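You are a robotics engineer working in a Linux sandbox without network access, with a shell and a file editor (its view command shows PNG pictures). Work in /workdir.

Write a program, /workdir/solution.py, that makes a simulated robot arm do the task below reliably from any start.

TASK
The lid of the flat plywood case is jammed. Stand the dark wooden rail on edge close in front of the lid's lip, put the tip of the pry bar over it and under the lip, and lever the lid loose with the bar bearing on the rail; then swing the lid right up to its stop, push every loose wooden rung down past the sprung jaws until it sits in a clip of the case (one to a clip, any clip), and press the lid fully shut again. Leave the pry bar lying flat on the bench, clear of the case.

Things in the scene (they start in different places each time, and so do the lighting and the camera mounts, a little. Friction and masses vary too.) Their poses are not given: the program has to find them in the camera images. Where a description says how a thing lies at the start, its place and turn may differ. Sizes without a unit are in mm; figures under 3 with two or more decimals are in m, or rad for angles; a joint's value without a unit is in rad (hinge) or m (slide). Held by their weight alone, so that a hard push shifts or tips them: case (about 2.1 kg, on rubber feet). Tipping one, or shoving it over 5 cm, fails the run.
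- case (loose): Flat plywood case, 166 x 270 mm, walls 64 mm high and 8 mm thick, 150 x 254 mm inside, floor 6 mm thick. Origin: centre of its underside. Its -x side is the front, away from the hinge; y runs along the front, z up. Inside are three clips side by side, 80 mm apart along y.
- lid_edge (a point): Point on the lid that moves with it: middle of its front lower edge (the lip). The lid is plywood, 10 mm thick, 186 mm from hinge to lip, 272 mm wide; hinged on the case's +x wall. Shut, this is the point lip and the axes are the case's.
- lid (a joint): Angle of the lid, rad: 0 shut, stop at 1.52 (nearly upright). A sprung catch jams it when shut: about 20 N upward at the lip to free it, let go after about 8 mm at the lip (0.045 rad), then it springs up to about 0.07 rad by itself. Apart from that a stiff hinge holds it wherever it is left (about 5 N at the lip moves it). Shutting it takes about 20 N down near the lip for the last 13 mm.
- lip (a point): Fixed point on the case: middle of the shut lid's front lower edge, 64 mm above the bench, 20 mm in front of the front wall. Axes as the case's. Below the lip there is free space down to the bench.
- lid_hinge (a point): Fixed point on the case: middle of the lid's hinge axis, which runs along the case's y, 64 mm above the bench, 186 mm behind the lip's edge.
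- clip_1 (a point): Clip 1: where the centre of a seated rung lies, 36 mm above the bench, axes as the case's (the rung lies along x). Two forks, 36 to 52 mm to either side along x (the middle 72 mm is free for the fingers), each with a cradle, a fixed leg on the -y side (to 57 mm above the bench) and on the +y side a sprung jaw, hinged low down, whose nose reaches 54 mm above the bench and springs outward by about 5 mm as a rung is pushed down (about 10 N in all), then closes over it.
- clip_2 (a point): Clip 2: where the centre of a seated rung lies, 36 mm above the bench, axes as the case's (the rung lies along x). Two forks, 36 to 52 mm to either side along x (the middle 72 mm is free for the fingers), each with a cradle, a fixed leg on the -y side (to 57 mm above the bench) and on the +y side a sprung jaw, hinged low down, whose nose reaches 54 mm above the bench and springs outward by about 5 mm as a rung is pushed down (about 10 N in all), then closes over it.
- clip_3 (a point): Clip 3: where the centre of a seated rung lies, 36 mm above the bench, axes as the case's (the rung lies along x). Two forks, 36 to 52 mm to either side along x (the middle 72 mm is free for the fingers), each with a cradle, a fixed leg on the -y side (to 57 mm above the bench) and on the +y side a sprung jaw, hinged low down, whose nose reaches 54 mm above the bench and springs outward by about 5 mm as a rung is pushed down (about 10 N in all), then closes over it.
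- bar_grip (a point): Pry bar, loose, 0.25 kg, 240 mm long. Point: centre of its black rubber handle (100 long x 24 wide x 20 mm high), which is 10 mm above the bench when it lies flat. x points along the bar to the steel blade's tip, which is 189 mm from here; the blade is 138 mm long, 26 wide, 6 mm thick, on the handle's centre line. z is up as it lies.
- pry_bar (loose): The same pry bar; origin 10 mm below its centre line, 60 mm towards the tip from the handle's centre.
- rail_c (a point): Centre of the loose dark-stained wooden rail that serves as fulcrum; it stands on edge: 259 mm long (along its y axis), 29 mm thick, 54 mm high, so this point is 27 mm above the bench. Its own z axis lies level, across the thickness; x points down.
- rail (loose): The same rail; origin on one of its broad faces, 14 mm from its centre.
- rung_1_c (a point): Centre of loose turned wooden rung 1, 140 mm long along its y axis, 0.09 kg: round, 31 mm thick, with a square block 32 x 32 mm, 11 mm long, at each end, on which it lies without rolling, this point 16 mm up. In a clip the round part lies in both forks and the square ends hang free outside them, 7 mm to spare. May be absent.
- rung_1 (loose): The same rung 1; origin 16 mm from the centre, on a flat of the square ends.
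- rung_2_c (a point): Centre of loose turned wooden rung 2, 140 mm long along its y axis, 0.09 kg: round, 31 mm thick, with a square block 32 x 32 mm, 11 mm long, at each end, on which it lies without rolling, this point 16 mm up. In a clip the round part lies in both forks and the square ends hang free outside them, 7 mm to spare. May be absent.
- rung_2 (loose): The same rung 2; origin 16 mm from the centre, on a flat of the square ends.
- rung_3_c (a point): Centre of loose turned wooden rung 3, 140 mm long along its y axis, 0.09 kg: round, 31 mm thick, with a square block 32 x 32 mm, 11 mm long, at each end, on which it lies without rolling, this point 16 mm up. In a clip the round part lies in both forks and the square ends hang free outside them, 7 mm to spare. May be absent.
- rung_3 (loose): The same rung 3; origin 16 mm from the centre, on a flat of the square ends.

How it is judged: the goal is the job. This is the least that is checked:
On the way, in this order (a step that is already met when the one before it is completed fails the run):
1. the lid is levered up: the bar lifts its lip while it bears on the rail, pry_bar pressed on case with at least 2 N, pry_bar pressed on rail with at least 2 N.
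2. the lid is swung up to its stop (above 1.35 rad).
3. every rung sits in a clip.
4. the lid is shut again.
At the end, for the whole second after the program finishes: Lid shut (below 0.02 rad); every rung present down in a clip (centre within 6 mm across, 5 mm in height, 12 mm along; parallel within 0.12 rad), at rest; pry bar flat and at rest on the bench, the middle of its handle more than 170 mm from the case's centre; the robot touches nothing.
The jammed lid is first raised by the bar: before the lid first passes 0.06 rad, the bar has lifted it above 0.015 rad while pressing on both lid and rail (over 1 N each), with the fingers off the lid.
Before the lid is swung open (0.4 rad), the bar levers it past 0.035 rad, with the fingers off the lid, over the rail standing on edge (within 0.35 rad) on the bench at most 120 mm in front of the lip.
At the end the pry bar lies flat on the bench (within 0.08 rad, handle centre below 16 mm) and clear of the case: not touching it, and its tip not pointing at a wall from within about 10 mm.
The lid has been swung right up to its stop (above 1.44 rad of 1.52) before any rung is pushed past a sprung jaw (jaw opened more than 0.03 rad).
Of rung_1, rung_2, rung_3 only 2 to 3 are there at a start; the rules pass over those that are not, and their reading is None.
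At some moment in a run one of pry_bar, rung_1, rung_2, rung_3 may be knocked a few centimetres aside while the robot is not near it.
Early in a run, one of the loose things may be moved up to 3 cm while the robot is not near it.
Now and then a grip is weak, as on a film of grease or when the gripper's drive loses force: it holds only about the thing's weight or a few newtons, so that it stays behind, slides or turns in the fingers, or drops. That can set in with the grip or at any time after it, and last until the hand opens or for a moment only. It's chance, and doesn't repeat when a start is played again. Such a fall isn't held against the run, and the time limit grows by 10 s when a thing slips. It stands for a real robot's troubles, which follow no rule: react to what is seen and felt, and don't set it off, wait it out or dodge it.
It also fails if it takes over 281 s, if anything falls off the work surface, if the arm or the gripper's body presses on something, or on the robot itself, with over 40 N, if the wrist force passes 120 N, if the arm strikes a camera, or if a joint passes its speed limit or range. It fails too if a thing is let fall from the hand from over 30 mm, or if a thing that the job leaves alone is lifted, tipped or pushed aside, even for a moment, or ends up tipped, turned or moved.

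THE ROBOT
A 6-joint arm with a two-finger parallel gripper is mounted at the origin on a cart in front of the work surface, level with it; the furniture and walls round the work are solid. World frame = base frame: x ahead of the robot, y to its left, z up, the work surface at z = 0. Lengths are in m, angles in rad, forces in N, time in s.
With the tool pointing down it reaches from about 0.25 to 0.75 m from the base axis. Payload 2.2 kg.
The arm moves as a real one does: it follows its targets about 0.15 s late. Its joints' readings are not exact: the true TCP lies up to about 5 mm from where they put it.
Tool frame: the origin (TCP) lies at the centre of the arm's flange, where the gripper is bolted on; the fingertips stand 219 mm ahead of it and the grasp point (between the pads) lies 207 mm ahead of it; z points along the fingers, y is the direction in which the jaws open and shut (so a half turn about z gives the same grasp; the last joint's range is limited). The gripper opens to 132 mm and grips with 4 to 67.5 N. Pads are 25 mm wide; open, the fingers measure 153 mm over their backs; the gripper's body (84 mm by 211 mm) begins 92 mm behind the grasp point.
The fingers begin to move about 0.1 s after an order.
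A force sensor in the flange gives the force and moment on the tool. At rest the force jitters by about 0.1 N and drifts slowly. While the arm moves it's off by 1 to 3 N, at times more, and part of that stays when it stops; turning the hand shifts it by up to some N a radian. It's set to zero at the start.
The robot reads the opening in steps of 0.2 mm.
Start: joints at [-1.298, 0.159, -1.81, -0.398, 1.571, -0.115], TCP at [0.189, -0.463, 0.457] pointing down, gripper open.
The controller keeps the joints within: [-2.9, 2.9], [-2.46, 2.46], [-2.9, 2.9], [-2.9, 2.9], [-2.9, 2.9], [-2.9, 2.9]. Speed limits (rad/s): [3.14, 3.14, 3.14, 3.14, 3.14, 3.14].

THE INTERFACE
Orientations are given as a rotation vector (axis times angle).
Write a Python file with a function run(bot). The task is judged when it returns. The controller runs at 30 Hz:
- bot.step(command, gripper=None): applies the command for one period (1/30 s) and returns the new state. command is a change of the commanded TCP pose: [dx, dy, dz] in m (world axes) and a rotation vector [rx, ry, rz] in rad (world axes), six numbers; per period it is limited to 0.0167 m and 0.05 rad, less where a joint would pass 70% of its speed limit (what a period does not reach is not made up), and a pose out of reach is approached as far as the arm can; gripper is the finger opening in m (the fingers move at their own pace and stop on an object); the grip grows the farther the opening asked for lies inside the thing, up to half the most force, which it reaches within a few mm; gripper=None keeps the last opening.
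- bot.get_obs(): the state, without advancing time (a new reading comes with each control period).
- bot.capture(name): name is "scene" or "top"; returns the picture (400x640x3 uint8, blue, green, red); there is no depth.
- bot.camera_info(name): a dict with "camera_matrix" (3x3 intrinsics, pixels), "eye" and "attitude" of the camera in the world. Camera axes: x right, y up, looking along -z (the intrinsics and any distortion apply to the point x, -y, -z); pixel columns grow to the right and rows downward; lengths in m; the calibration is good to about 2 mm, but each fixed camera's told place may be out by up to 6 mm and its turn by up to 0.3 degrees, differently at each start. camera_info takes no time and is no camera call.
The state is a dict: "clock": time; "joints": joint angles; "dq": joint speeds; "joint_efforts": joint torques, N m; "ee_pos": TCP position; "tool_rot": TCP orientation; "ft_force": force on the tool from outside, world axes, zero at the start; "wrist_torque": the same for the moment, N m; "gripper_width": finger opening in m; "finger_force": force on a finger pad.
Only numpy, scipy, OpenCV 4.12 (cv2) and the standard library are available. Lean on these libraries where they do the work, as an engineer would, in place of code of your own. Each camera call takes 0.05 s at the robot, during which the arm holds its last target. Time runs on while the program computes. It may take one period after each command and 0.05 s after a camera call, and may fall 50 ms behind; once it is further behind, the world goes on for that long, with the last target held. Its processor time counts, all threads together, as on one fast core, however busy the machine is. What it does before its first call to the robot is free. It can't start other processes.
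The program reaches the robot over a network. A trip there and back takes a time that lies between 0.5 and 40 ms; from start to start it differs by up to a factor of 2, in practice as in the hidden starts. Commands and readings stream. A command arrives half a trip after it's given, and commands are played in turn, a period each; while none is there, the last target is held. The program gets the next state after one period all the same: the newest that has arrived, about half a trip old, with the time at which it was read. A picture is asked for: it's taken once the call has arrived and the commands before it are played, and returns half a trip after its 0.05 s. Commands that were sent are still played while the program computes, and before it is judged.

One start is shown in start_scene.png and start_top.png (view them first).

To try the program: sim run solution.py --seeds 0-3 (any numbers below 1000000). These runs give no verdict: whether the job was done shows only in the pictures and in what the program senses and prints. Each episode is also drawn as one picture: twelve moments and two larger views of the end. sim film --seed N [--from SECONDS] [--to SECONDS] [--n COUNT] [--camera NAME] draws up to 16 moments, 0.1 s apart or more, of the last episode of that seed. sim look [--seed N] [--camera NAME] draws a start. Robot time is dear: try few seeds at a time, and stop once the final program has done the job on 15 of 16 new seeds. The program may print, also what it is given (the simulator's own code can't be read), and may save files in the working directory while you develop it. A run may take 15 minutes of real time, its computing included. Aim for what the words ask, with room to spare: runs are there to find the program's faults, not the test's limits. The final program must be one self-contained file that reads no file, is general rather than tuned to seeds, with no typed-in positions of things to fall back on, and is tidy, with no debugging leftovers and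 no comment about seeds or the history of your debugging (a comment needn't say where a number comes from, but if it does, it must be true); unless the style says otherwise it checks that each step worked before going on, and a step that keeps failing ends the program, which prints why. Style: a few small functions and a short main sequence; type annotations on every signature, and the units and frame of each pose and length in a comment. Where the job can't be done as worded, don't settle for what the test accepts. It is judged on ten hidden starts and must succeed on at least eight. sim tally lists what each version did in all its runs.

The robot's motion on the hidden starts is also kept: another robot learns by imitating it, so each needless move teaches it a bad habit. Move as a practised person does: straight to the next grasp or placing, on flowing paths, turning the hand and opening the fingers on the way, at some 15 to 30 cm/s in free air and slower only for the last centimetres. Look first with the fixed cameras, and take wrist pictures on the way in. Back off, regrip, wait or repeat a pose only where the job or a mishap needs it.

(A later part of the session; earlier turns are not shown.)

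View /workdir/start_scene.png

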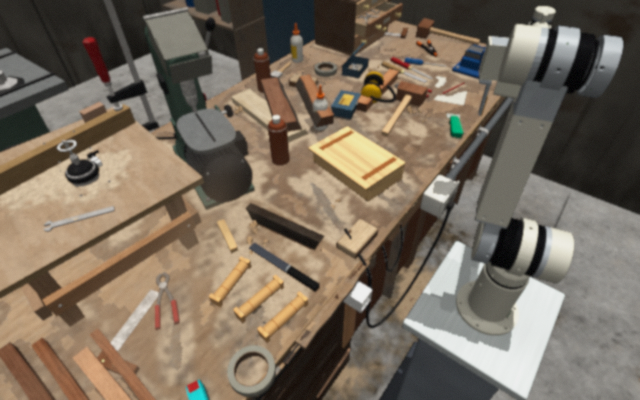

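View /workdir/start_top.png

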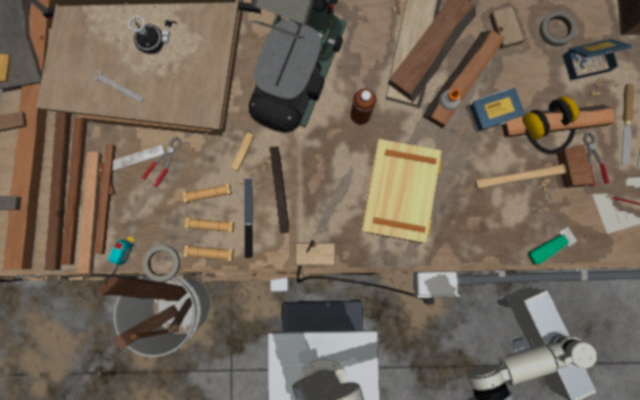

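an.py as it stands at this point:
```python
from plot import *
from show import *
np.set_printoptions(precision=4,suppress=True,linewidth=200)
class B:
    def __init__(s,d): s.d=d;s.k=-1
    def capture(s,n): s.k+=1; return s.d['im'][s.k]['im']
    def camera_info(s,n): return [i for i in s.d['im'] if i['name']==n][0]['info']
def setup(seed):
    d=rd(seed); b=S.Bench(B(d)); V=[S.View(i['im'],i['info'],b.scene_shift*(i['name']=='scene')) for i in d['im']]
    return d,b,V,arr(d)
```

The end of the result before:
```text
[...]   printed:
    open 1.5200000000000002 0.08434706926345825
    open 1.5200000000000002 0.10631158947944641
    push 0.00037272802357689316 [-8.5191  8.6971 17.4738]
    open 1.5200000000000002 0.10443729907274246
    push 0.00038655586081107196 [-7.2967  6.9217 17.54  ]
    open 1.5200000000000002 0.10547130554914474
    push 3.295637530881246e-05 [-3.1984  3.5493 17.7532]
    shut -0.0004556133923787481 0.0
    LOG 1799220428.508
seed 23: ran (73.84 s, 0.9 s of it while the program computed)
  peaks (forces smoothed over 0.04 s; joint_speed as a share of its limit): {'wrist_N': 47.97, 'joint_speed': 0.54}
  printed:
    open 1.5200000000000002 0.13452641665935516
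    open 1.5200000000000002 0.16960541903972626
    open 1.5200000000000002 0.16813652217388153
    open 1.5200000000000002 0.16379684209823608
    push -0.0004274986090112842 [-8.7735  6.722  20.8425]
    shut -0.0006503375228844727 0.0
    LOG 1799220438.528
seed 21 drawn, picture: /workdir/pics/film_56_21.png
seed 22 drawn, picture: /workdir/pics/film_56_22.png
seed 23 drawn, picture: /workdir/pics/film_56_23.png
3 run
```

```bash
cd /workdir; cat > ins.py <<'E'
from an import *
seed=int(sys.argv[1]); d,b,V,A=setup(seed); t=A['clock']
print('case',b.case,[r.spot for r in b.rungs]); print([(k,i['name'][0],round(i['obs']['clock'],1)) for k,i in enumerate(d['im'])])
C=np.array([S.to_thing(p,b.case) for p in A['gp']]); Rc=S.turn(b.case[2]); F=A['ft_force']@Rc; M=(A['wrist_torque']-np.cross([0,0,-.207],A['ft_force']))@Rc
m=(np.abs(C[:,0])<.02)&(A['gp'][:,2]<.10); tt=np.arange(m.sum())/30
plot(tt,[('F case',F[m]),('Mg case',M[m]),('z',A['gp'][m,2]),('x',C[m,0]*1e3),('y',((C[m,1]+.04)%.08-.04)*1e3),('w',A['gripper_width'][m]),('ff',A['finger_force'][m])],'pics/p%d.png'%seed)
print(t[m][np.r_[True,np.diff(t[m])>.5]])
E
python3 ins.py 21; python3 ins.py 23; sim film --seed 21 --from 30 --to 38 --n 12 --camera scene
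```

View /workdir/pics/p21.png

View /workdir/pics/p23.png

View /workdir/pics/film_56_21.png

```text
case [ 0.5154 -0.2723 -1.7769] [array([0.4632, 0.337 , 1.4586]), array([ 0.6378,  0.302 , -1.4242]), array([0.3602, 0.2798, 1.2257])]
[(0, 't', 0.1), (1, 's', 0.1), (2, 's', 0.5), (3, 's', 3.1), (4, 't', 4.2), (5, 's', 6.9), (6, 's', 8.6), (7, 't', 10.5), (8, 't', 13.5), (9, 't', 20.4), (10, 's', 20.5), (11, 't', 25.9), (12, 's', 25.9), (13, 's', 28.5), (14, 't', 29.8), (15, 's', 39.2), (16, 's', 40.0), (17, 't', 41.3), (18, 's', 51.8), (19, 's', 52.6), (20, 't', 53.9)]
[33.1333 44.6417 57.2583]
case [ 0.5739 -0.2819 -1.769 ] [array([ 0.543 ,  0.367 , -1.2602]), array([ 0.6231,  0.331 , -1.3857]), array([0.3886, 0.2742, 1.4268])]
[(0, 't', 0.1), (1, 's', 0.1), (2, 's', 0.7), (3, 's', 3.2), (4, 't', 4.3), (5, 's', 7.1), (6, 's', 8.8), (7, 't', 10.7), (8, 't', 13.6), (9, 't', 20.4), (10, 's', 20.5), (11, 't', 25.8), (12, 's', 25.9), (13, 's', 28.6), (14, 't', 29.8), (15, 's', 41.4), (16, 't', 41.4), (17, 's', 41.5), (18, 's', 44.3), (19, 't', 45.5), (20, 's', 56.8), (21, 's', 59.4), (22, 't', 60.6), (23, 't', 72.0), (24, 's', 72.0), (25, 't', 72.1), (26, 's', 72.3)]
[33.3417 38.2417 48.7667 53.8    63.6667]
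picture: /workdir/pics/part_1_21.png
```

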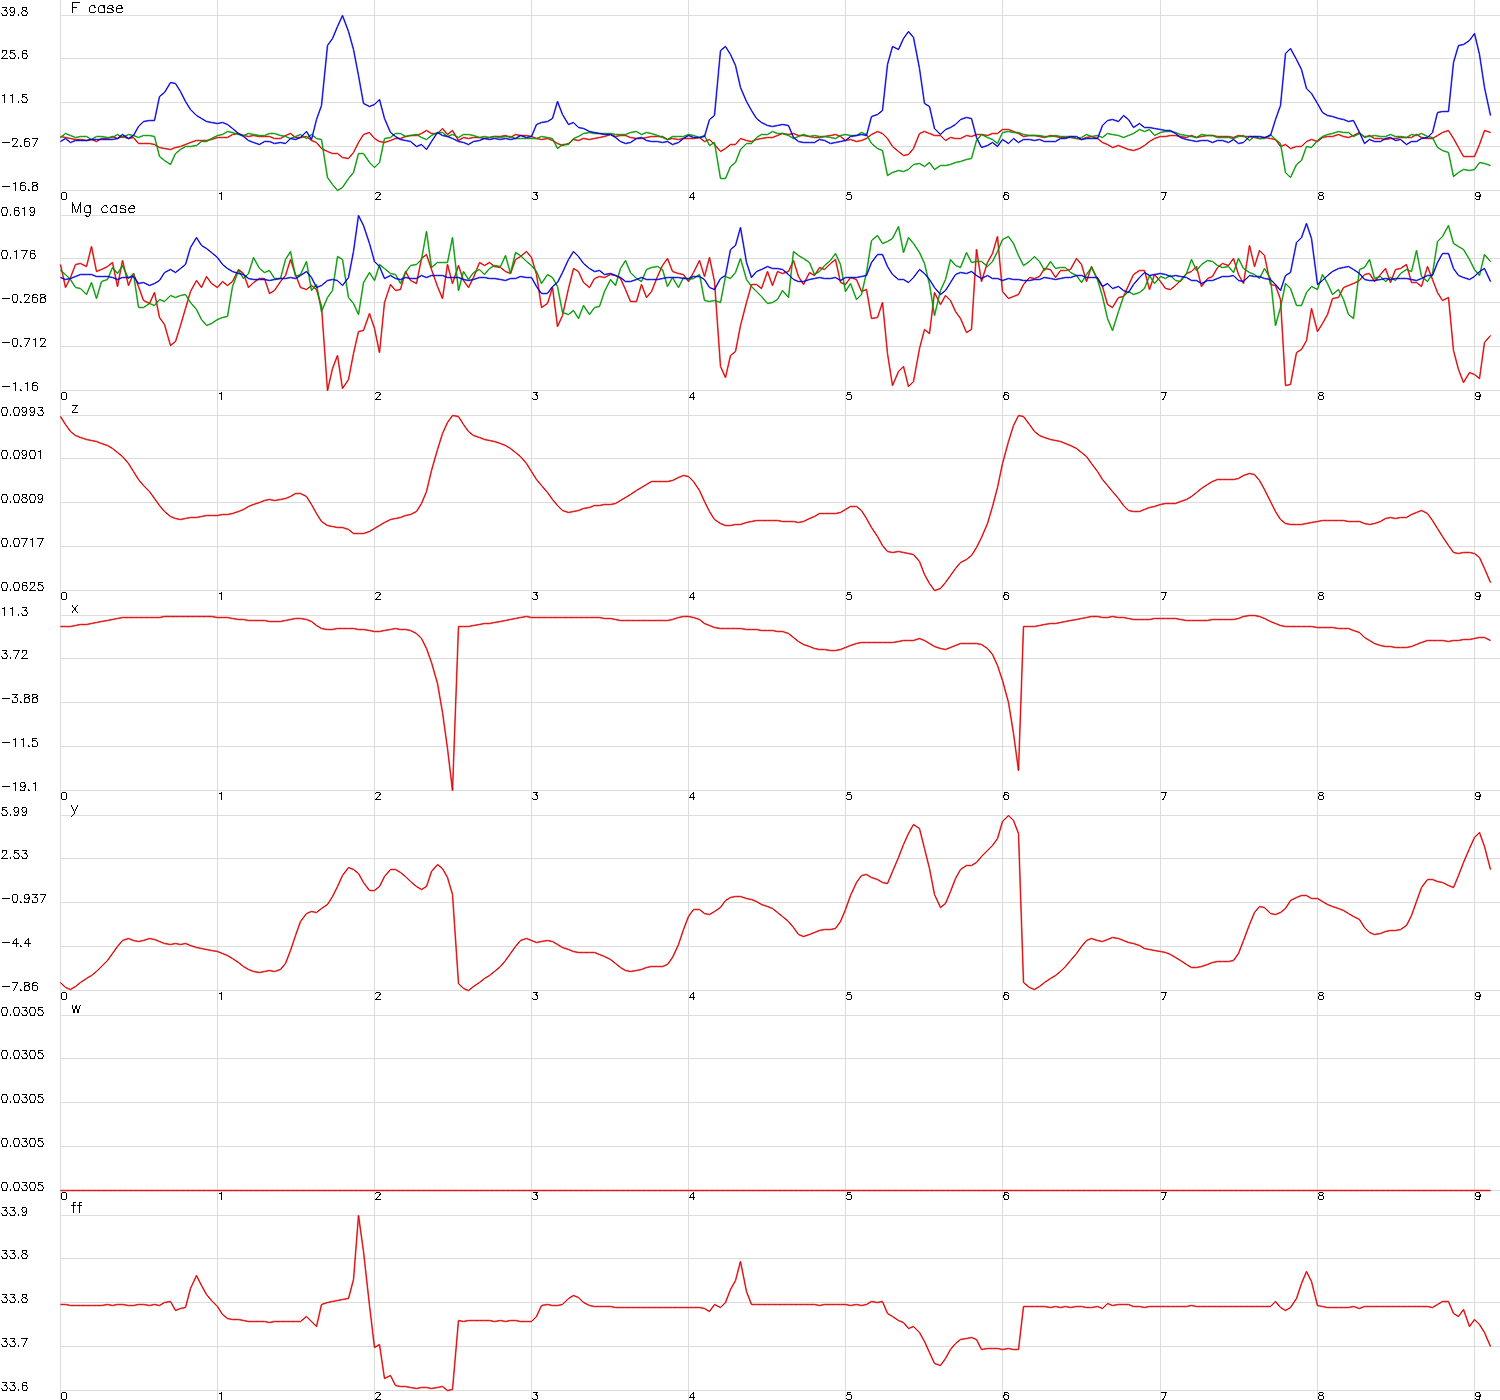

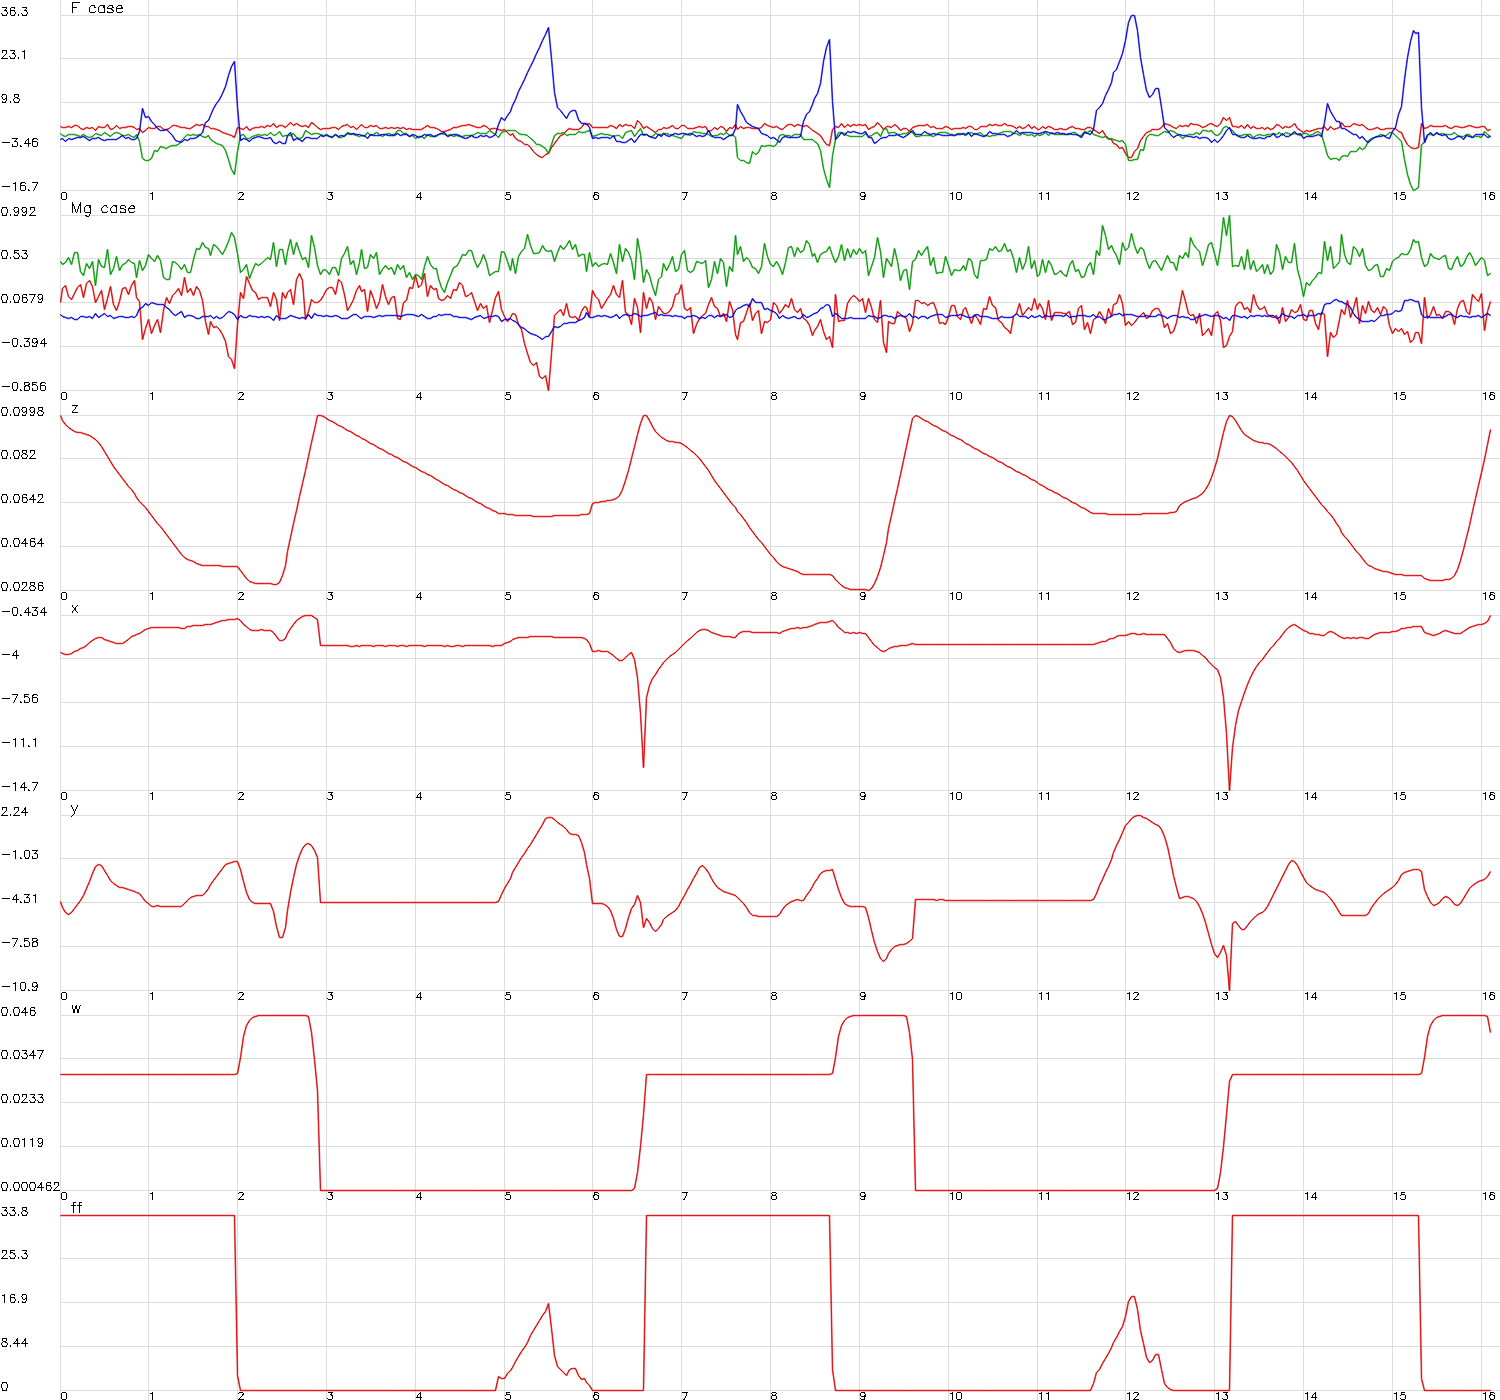

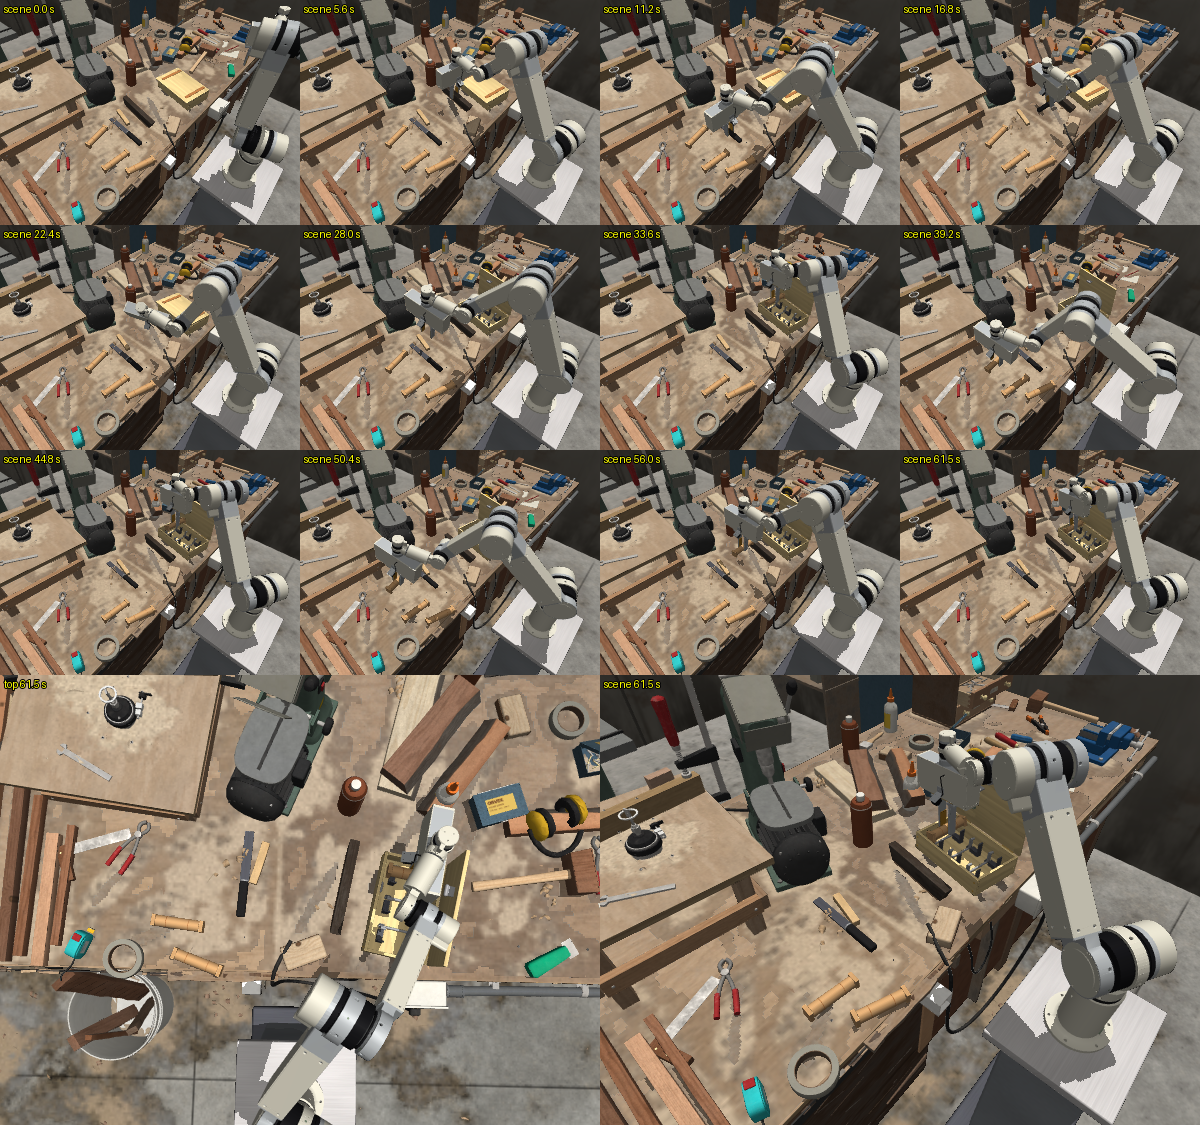

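```bash
cd /workdir; cat > replay.py <<'E'
from an import *
class RB:
    def __init__(s,d): s.d=d;s.k=-1;s.i=-1;s.o=d['im'][0]['obs']
    def capture(s,n): s.k+=1; assert s.d['im'][s.k]['name']==n; return s.d['im'][s.k]['im']
    def camera_info(s,n): return [i for i in s.d['im'] if i['name']==n][0]['info']
    def get_obs(s): return s.o
    def step(s,c,gripper=None): s.i+=1; s.o=s.d['st'][s.i]; return s.o
L=S.Calibration.learn
def learn(self,seen,read,yaw,noise=.0007):
    dr=S.turn(yaw)[:2,0]; pre=self.offset(seen)@dr; L(self,seen,read,yaw,noise)
    print('learn at',seen[:2],'dir',dr.round(2),'meas %.1f prior %.1f post %.1f'%(1e3*dr@(read[:2]-seen[:2]),1e3*pre,1e3*self.offset(seen)@dr),self.terms*1e3)
S.Calibration.learn=learn
FC=S.Bench.follow_case
def fc(self,top):
    c=self.case; sh=S.open_case_shape(self.lid) if self.lid>.7 else S.lid_shape(self.lid); f=S.fit(top,sh,c,6.); FC(self,top); print('case',S.to_thing(f.spot,c)*1e3,'%.1f %.2f %.2f'%(1e3*(f.spot-c)[2],f.sides,f.ends),'adopt' if c is not self.case else '','lid',self.lid,'z',self.calibration.bench_z)
S.Bench.follow_case=fc
if __name__=='__main__':
  for s in sys.argv[1:]:
    print('==',s)
    try: S.run(RB(rd(s)))
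    except (IndexError,AssertionError) as e: print('diverged',repr(e))
E
python3 replay.py 21 22 23
```

```text
== 21
learn at [ 0.5154 -0.2723] dir [1. 0.] meas -0.5 prior 0.0 post -0.3 [-0.302   0.      0.0031 -0.0676]
learn at [ 0.5154 -0.2723] dir [0. 1.] meas -3.2 prior -0.0 post -1.9 [-0.302  -1.8016  0.4062 -0.0493]
learn at [0.4632 0.337 ] dir [1. 0.] meas -0.2 prior -0.3 post -0.3 [-0.2485 -1.8027  0.4018 -0.0855]
learn at [0.4632 0.337 ] dir [0. 1.] meas -5.3 prior -1.7 post -3.3 [-0.2774 -3.1457 -0.5065  0.0252]
case [-0.0297  0.0115] 1.2 1.00 0.83  lid 0.0 z 0.0
case [0.0425 0.0126] 0.8 1.00 0.83  lid 0.0 z -0.0034534757188214756
learn at [ 0.5702 -0.1132] dir [0.2  0.98] meas -7.1 prior -3.1 post -7.0 [-0.9545 -6.7464  0.6013 -0.7935]
learn at [ 0.5576 -0.1085] dir [ 0.98 -0.2 ] meas -7.6 prior 0.4 post -7.2 [-7.9607 -5.3985 -0.7876 -2.9127]
case [0.0096 0.005 ] 0.4 0.98 0.83  lid 0.0 z -0.0034534757188214756
case [3.0424 0.7612] -4.5 0.71 0.75 adopt lid 0.0 z -0.0034534757188214756
open 1.5200000000000002 0.0791788175702095
learn at [0.5108 0.1856] dir [0.07 1.  ] meas -8.0 prior -6.0 post -7.6 [-8.0563 -6.4578 -5.1221 -1.7782]
case [-1.0827  0.2522] -1.7 0.71 0.92  lid 1.52 z -0.0034534757188214756
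open 1.5200000000000002 0.11383392661809921
dodge 0.041136694100977374 -0.4687812276848913
push 0.03650176362314612 [-15.5018   9.42    34.4687]
seating a rung: the rung does not go into its clip
seating a rung: the hand bumped into something
case [-1.1149  0.2965] 0.2 0.69 0.87  lid 1.52 z -0.0034534757188214756
open 1.5200000000000002 0.11075928062200546
dodge 0.04382769834457695 -0.21304090530746386
dodge 0.03809105902091367 -0.4683571795843665
push 0.031019578937785286 [-9.6435  8.7615 34.3008]
seating a rung: the rung does not go into its clip
case [-1.0667  0.3182] -1.4 0.76 0.89  lid 1.52 z -0.0034534757188214756
open 1.5200000000000002 0.1147381141781807
dodge 0.044043582593966256 -0.7715839751758333
dodge 0.038075467237836884 -0.5401236284014277
push 0.03091246848435105 [-9.6892  9.1637 32.9881]
seating a rung: the rung does not go into its clip
stopped: seating a rung failed 4 times
== 22
learn at [ 0.4987 -0.2317] dir [1. 0.] meas -4.5 prior 0.0 post -2.7 [-2.5731  0.      0.056  -0.5033]
learn at [ 0.4987 -0.2317] dir [0. 1.] meas 4.9 prior -0.0 post 3.0 [-2.5731  2.8071 -0.4931 -0.5644]
learn at [0.5257 0.3649] dir [1. 0.] meas -4.1 prior -2.4 post -3.2 [-3.2156  2.8132 -0.5063 -0.1162]
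learn at [0.5257 0.3649] dir [0. 1.] meas 1.2 prior 2.7 post 2.0 [-3.2208  2.2677 -0.8868 -0.1275]
case [ 0.0068 -0.0232] -0.3 1.00 0.83  lid 0.0 z 0.0
case [ 0.0192 -0.0193] -0.1 1.00 0.83  lid 0.0 z -0.0029821362380197287
learn at [ 0.5794 -0.0629] dir [-0.07  1.  ] meas 2.4 prior 2.6 post 2.4 [-3.21    2.1259 -0.8449 -0.1447]
learn at [ 0.4961 -0.0731] dir [1.   0.07] meas -1.3 prior -3.0 post -1.4 [-1.6165  2.2143 -0.9453  0.3366]
case [-0.0227 -0.0227] 0.2 1.00 0.83  lid 0.0 z -0.0029821362380197287
case [2.5901 0.3512] -2.6 0.85 0.83  lid 0.0 z -0.0029821362380197287
open 1.5200000000000002 0.08434706926345825
learn at [0.3953 0.2158] dir [-0.05  1.  ] meas 1.0 prior 2.1 post 1.2 [-1.8036  1.7696 -2.959   1.4962]
case [ 1.4844 -0.4178] 1.7 0.65 0.98  lid 1.52 z -0.0029821362380197287
open 1.5200000000000002 0.10631158947944641
push 0.00037272802357689316 [-8.5191  8.6971 17.4738]
case [ 1.5088 -0.4411] 2.0 0.64 0.98  lid 1.52 z -0.0029821362380197287
open 1.5200000000000002 0.10443729907274246
push 0.00038655586081107196 [-7.2967  6.9217 17.54  ]
case [ 1.4085 -0.5061] 2.6 0.61 0.96  lid 1.52 z -0.0029821362380197287
open 1.5200000000000002 0.10547130554914474
push 3.295637530881246e-05 [-3.1984  3.5493 17.7532]
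case [0.0176 0.0502] -0.4 0.50 0.69  lid 0.0 z -0.0029821362380197287
shut -0.0004556133923787481 0.0
== 23
learn at [ 0.5739 -0.2819] dir [1. 0.] meas -2.1 prior 0.0 post -1.3 [-1.2042  0.     -0.0367 -0.2775]
learn at [ 0.5739 -0.2819] dir [0. 1.] meas 3.2 prior -0.0 post 1.9 [-1.2042  1.7807 -0.4471 -0.2232]
learn at [0.543 0.367] dir [1. 0.] meas -2.6 prior -1.1 post -1.8 [-1.7404  1.7726 -0.4374  0.1597]
learn at [0.543 0.367] dir [0. 1.] meas 1.2 prior 1.6 post 1.4 [-1.738   1.607  -0.5557  0.1627]
case [-0.0032 -0.118 ] 1.6 1.00 0.79  lid 0.0 z 0.0
case [0.0199 0.0195] 0.5 1.00 0.92  lid 0.0 z -0.0031136952070810915
learn at [ 0.6101 -0.1251] dir [0.2  0.98] meas 2.9 prior 1.3 post 2.9 [-1.4498  2.9947 -1.0458  0.4513]
learn at [ 0.5687 -0.1165] dir [ 0.98 -0.2 ] meas -4.2 prior -2.0 post -4.1 [-3.3978  3.4254 -1.2721 -0.2303]
case [ 0.2819 -0.3787] 3.6 0.92 0.52  lid 0.0 z -0.0031136952070810915
case [1.1871 1.0093] -5.1 0.96 1.00  lid 0.0 z -0.0031136952070810915
open 1.5200000000000002 0.13452641665935516
learn at [0.4603 0.1416] dir [0.12 0.99] meas 2.3 prior 2.9 post 2.4 [-3.5035  3.0796 -2.3633  0.5733]
case [0.784  1.7057] -3.7 0.93 0.95  lid 1.52 z -0.0031136952070810915
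open 1.5200000000000002 0.16960541903972626
case [0.7428 1.6592] -3.6 0.92 0.97  lid 1.52 z -0.0031136952070810915
open 1.5200000000000002 0.16813652217388153
case [0.7493 1.6588] -2.6 0.93 0.95  lid 1.52 z -0.0031136952070810915
open 1.5200000000000002 0.16379684209823608
push -0.0004274986090112842 [-8.7735  6.722  20.8425]
case [ 0.2204 -0.0594] -0.3 0.62 0.67  lid 0.0 z -0.0031136952070810915
shut -0.0006503375228844727 0.0
```

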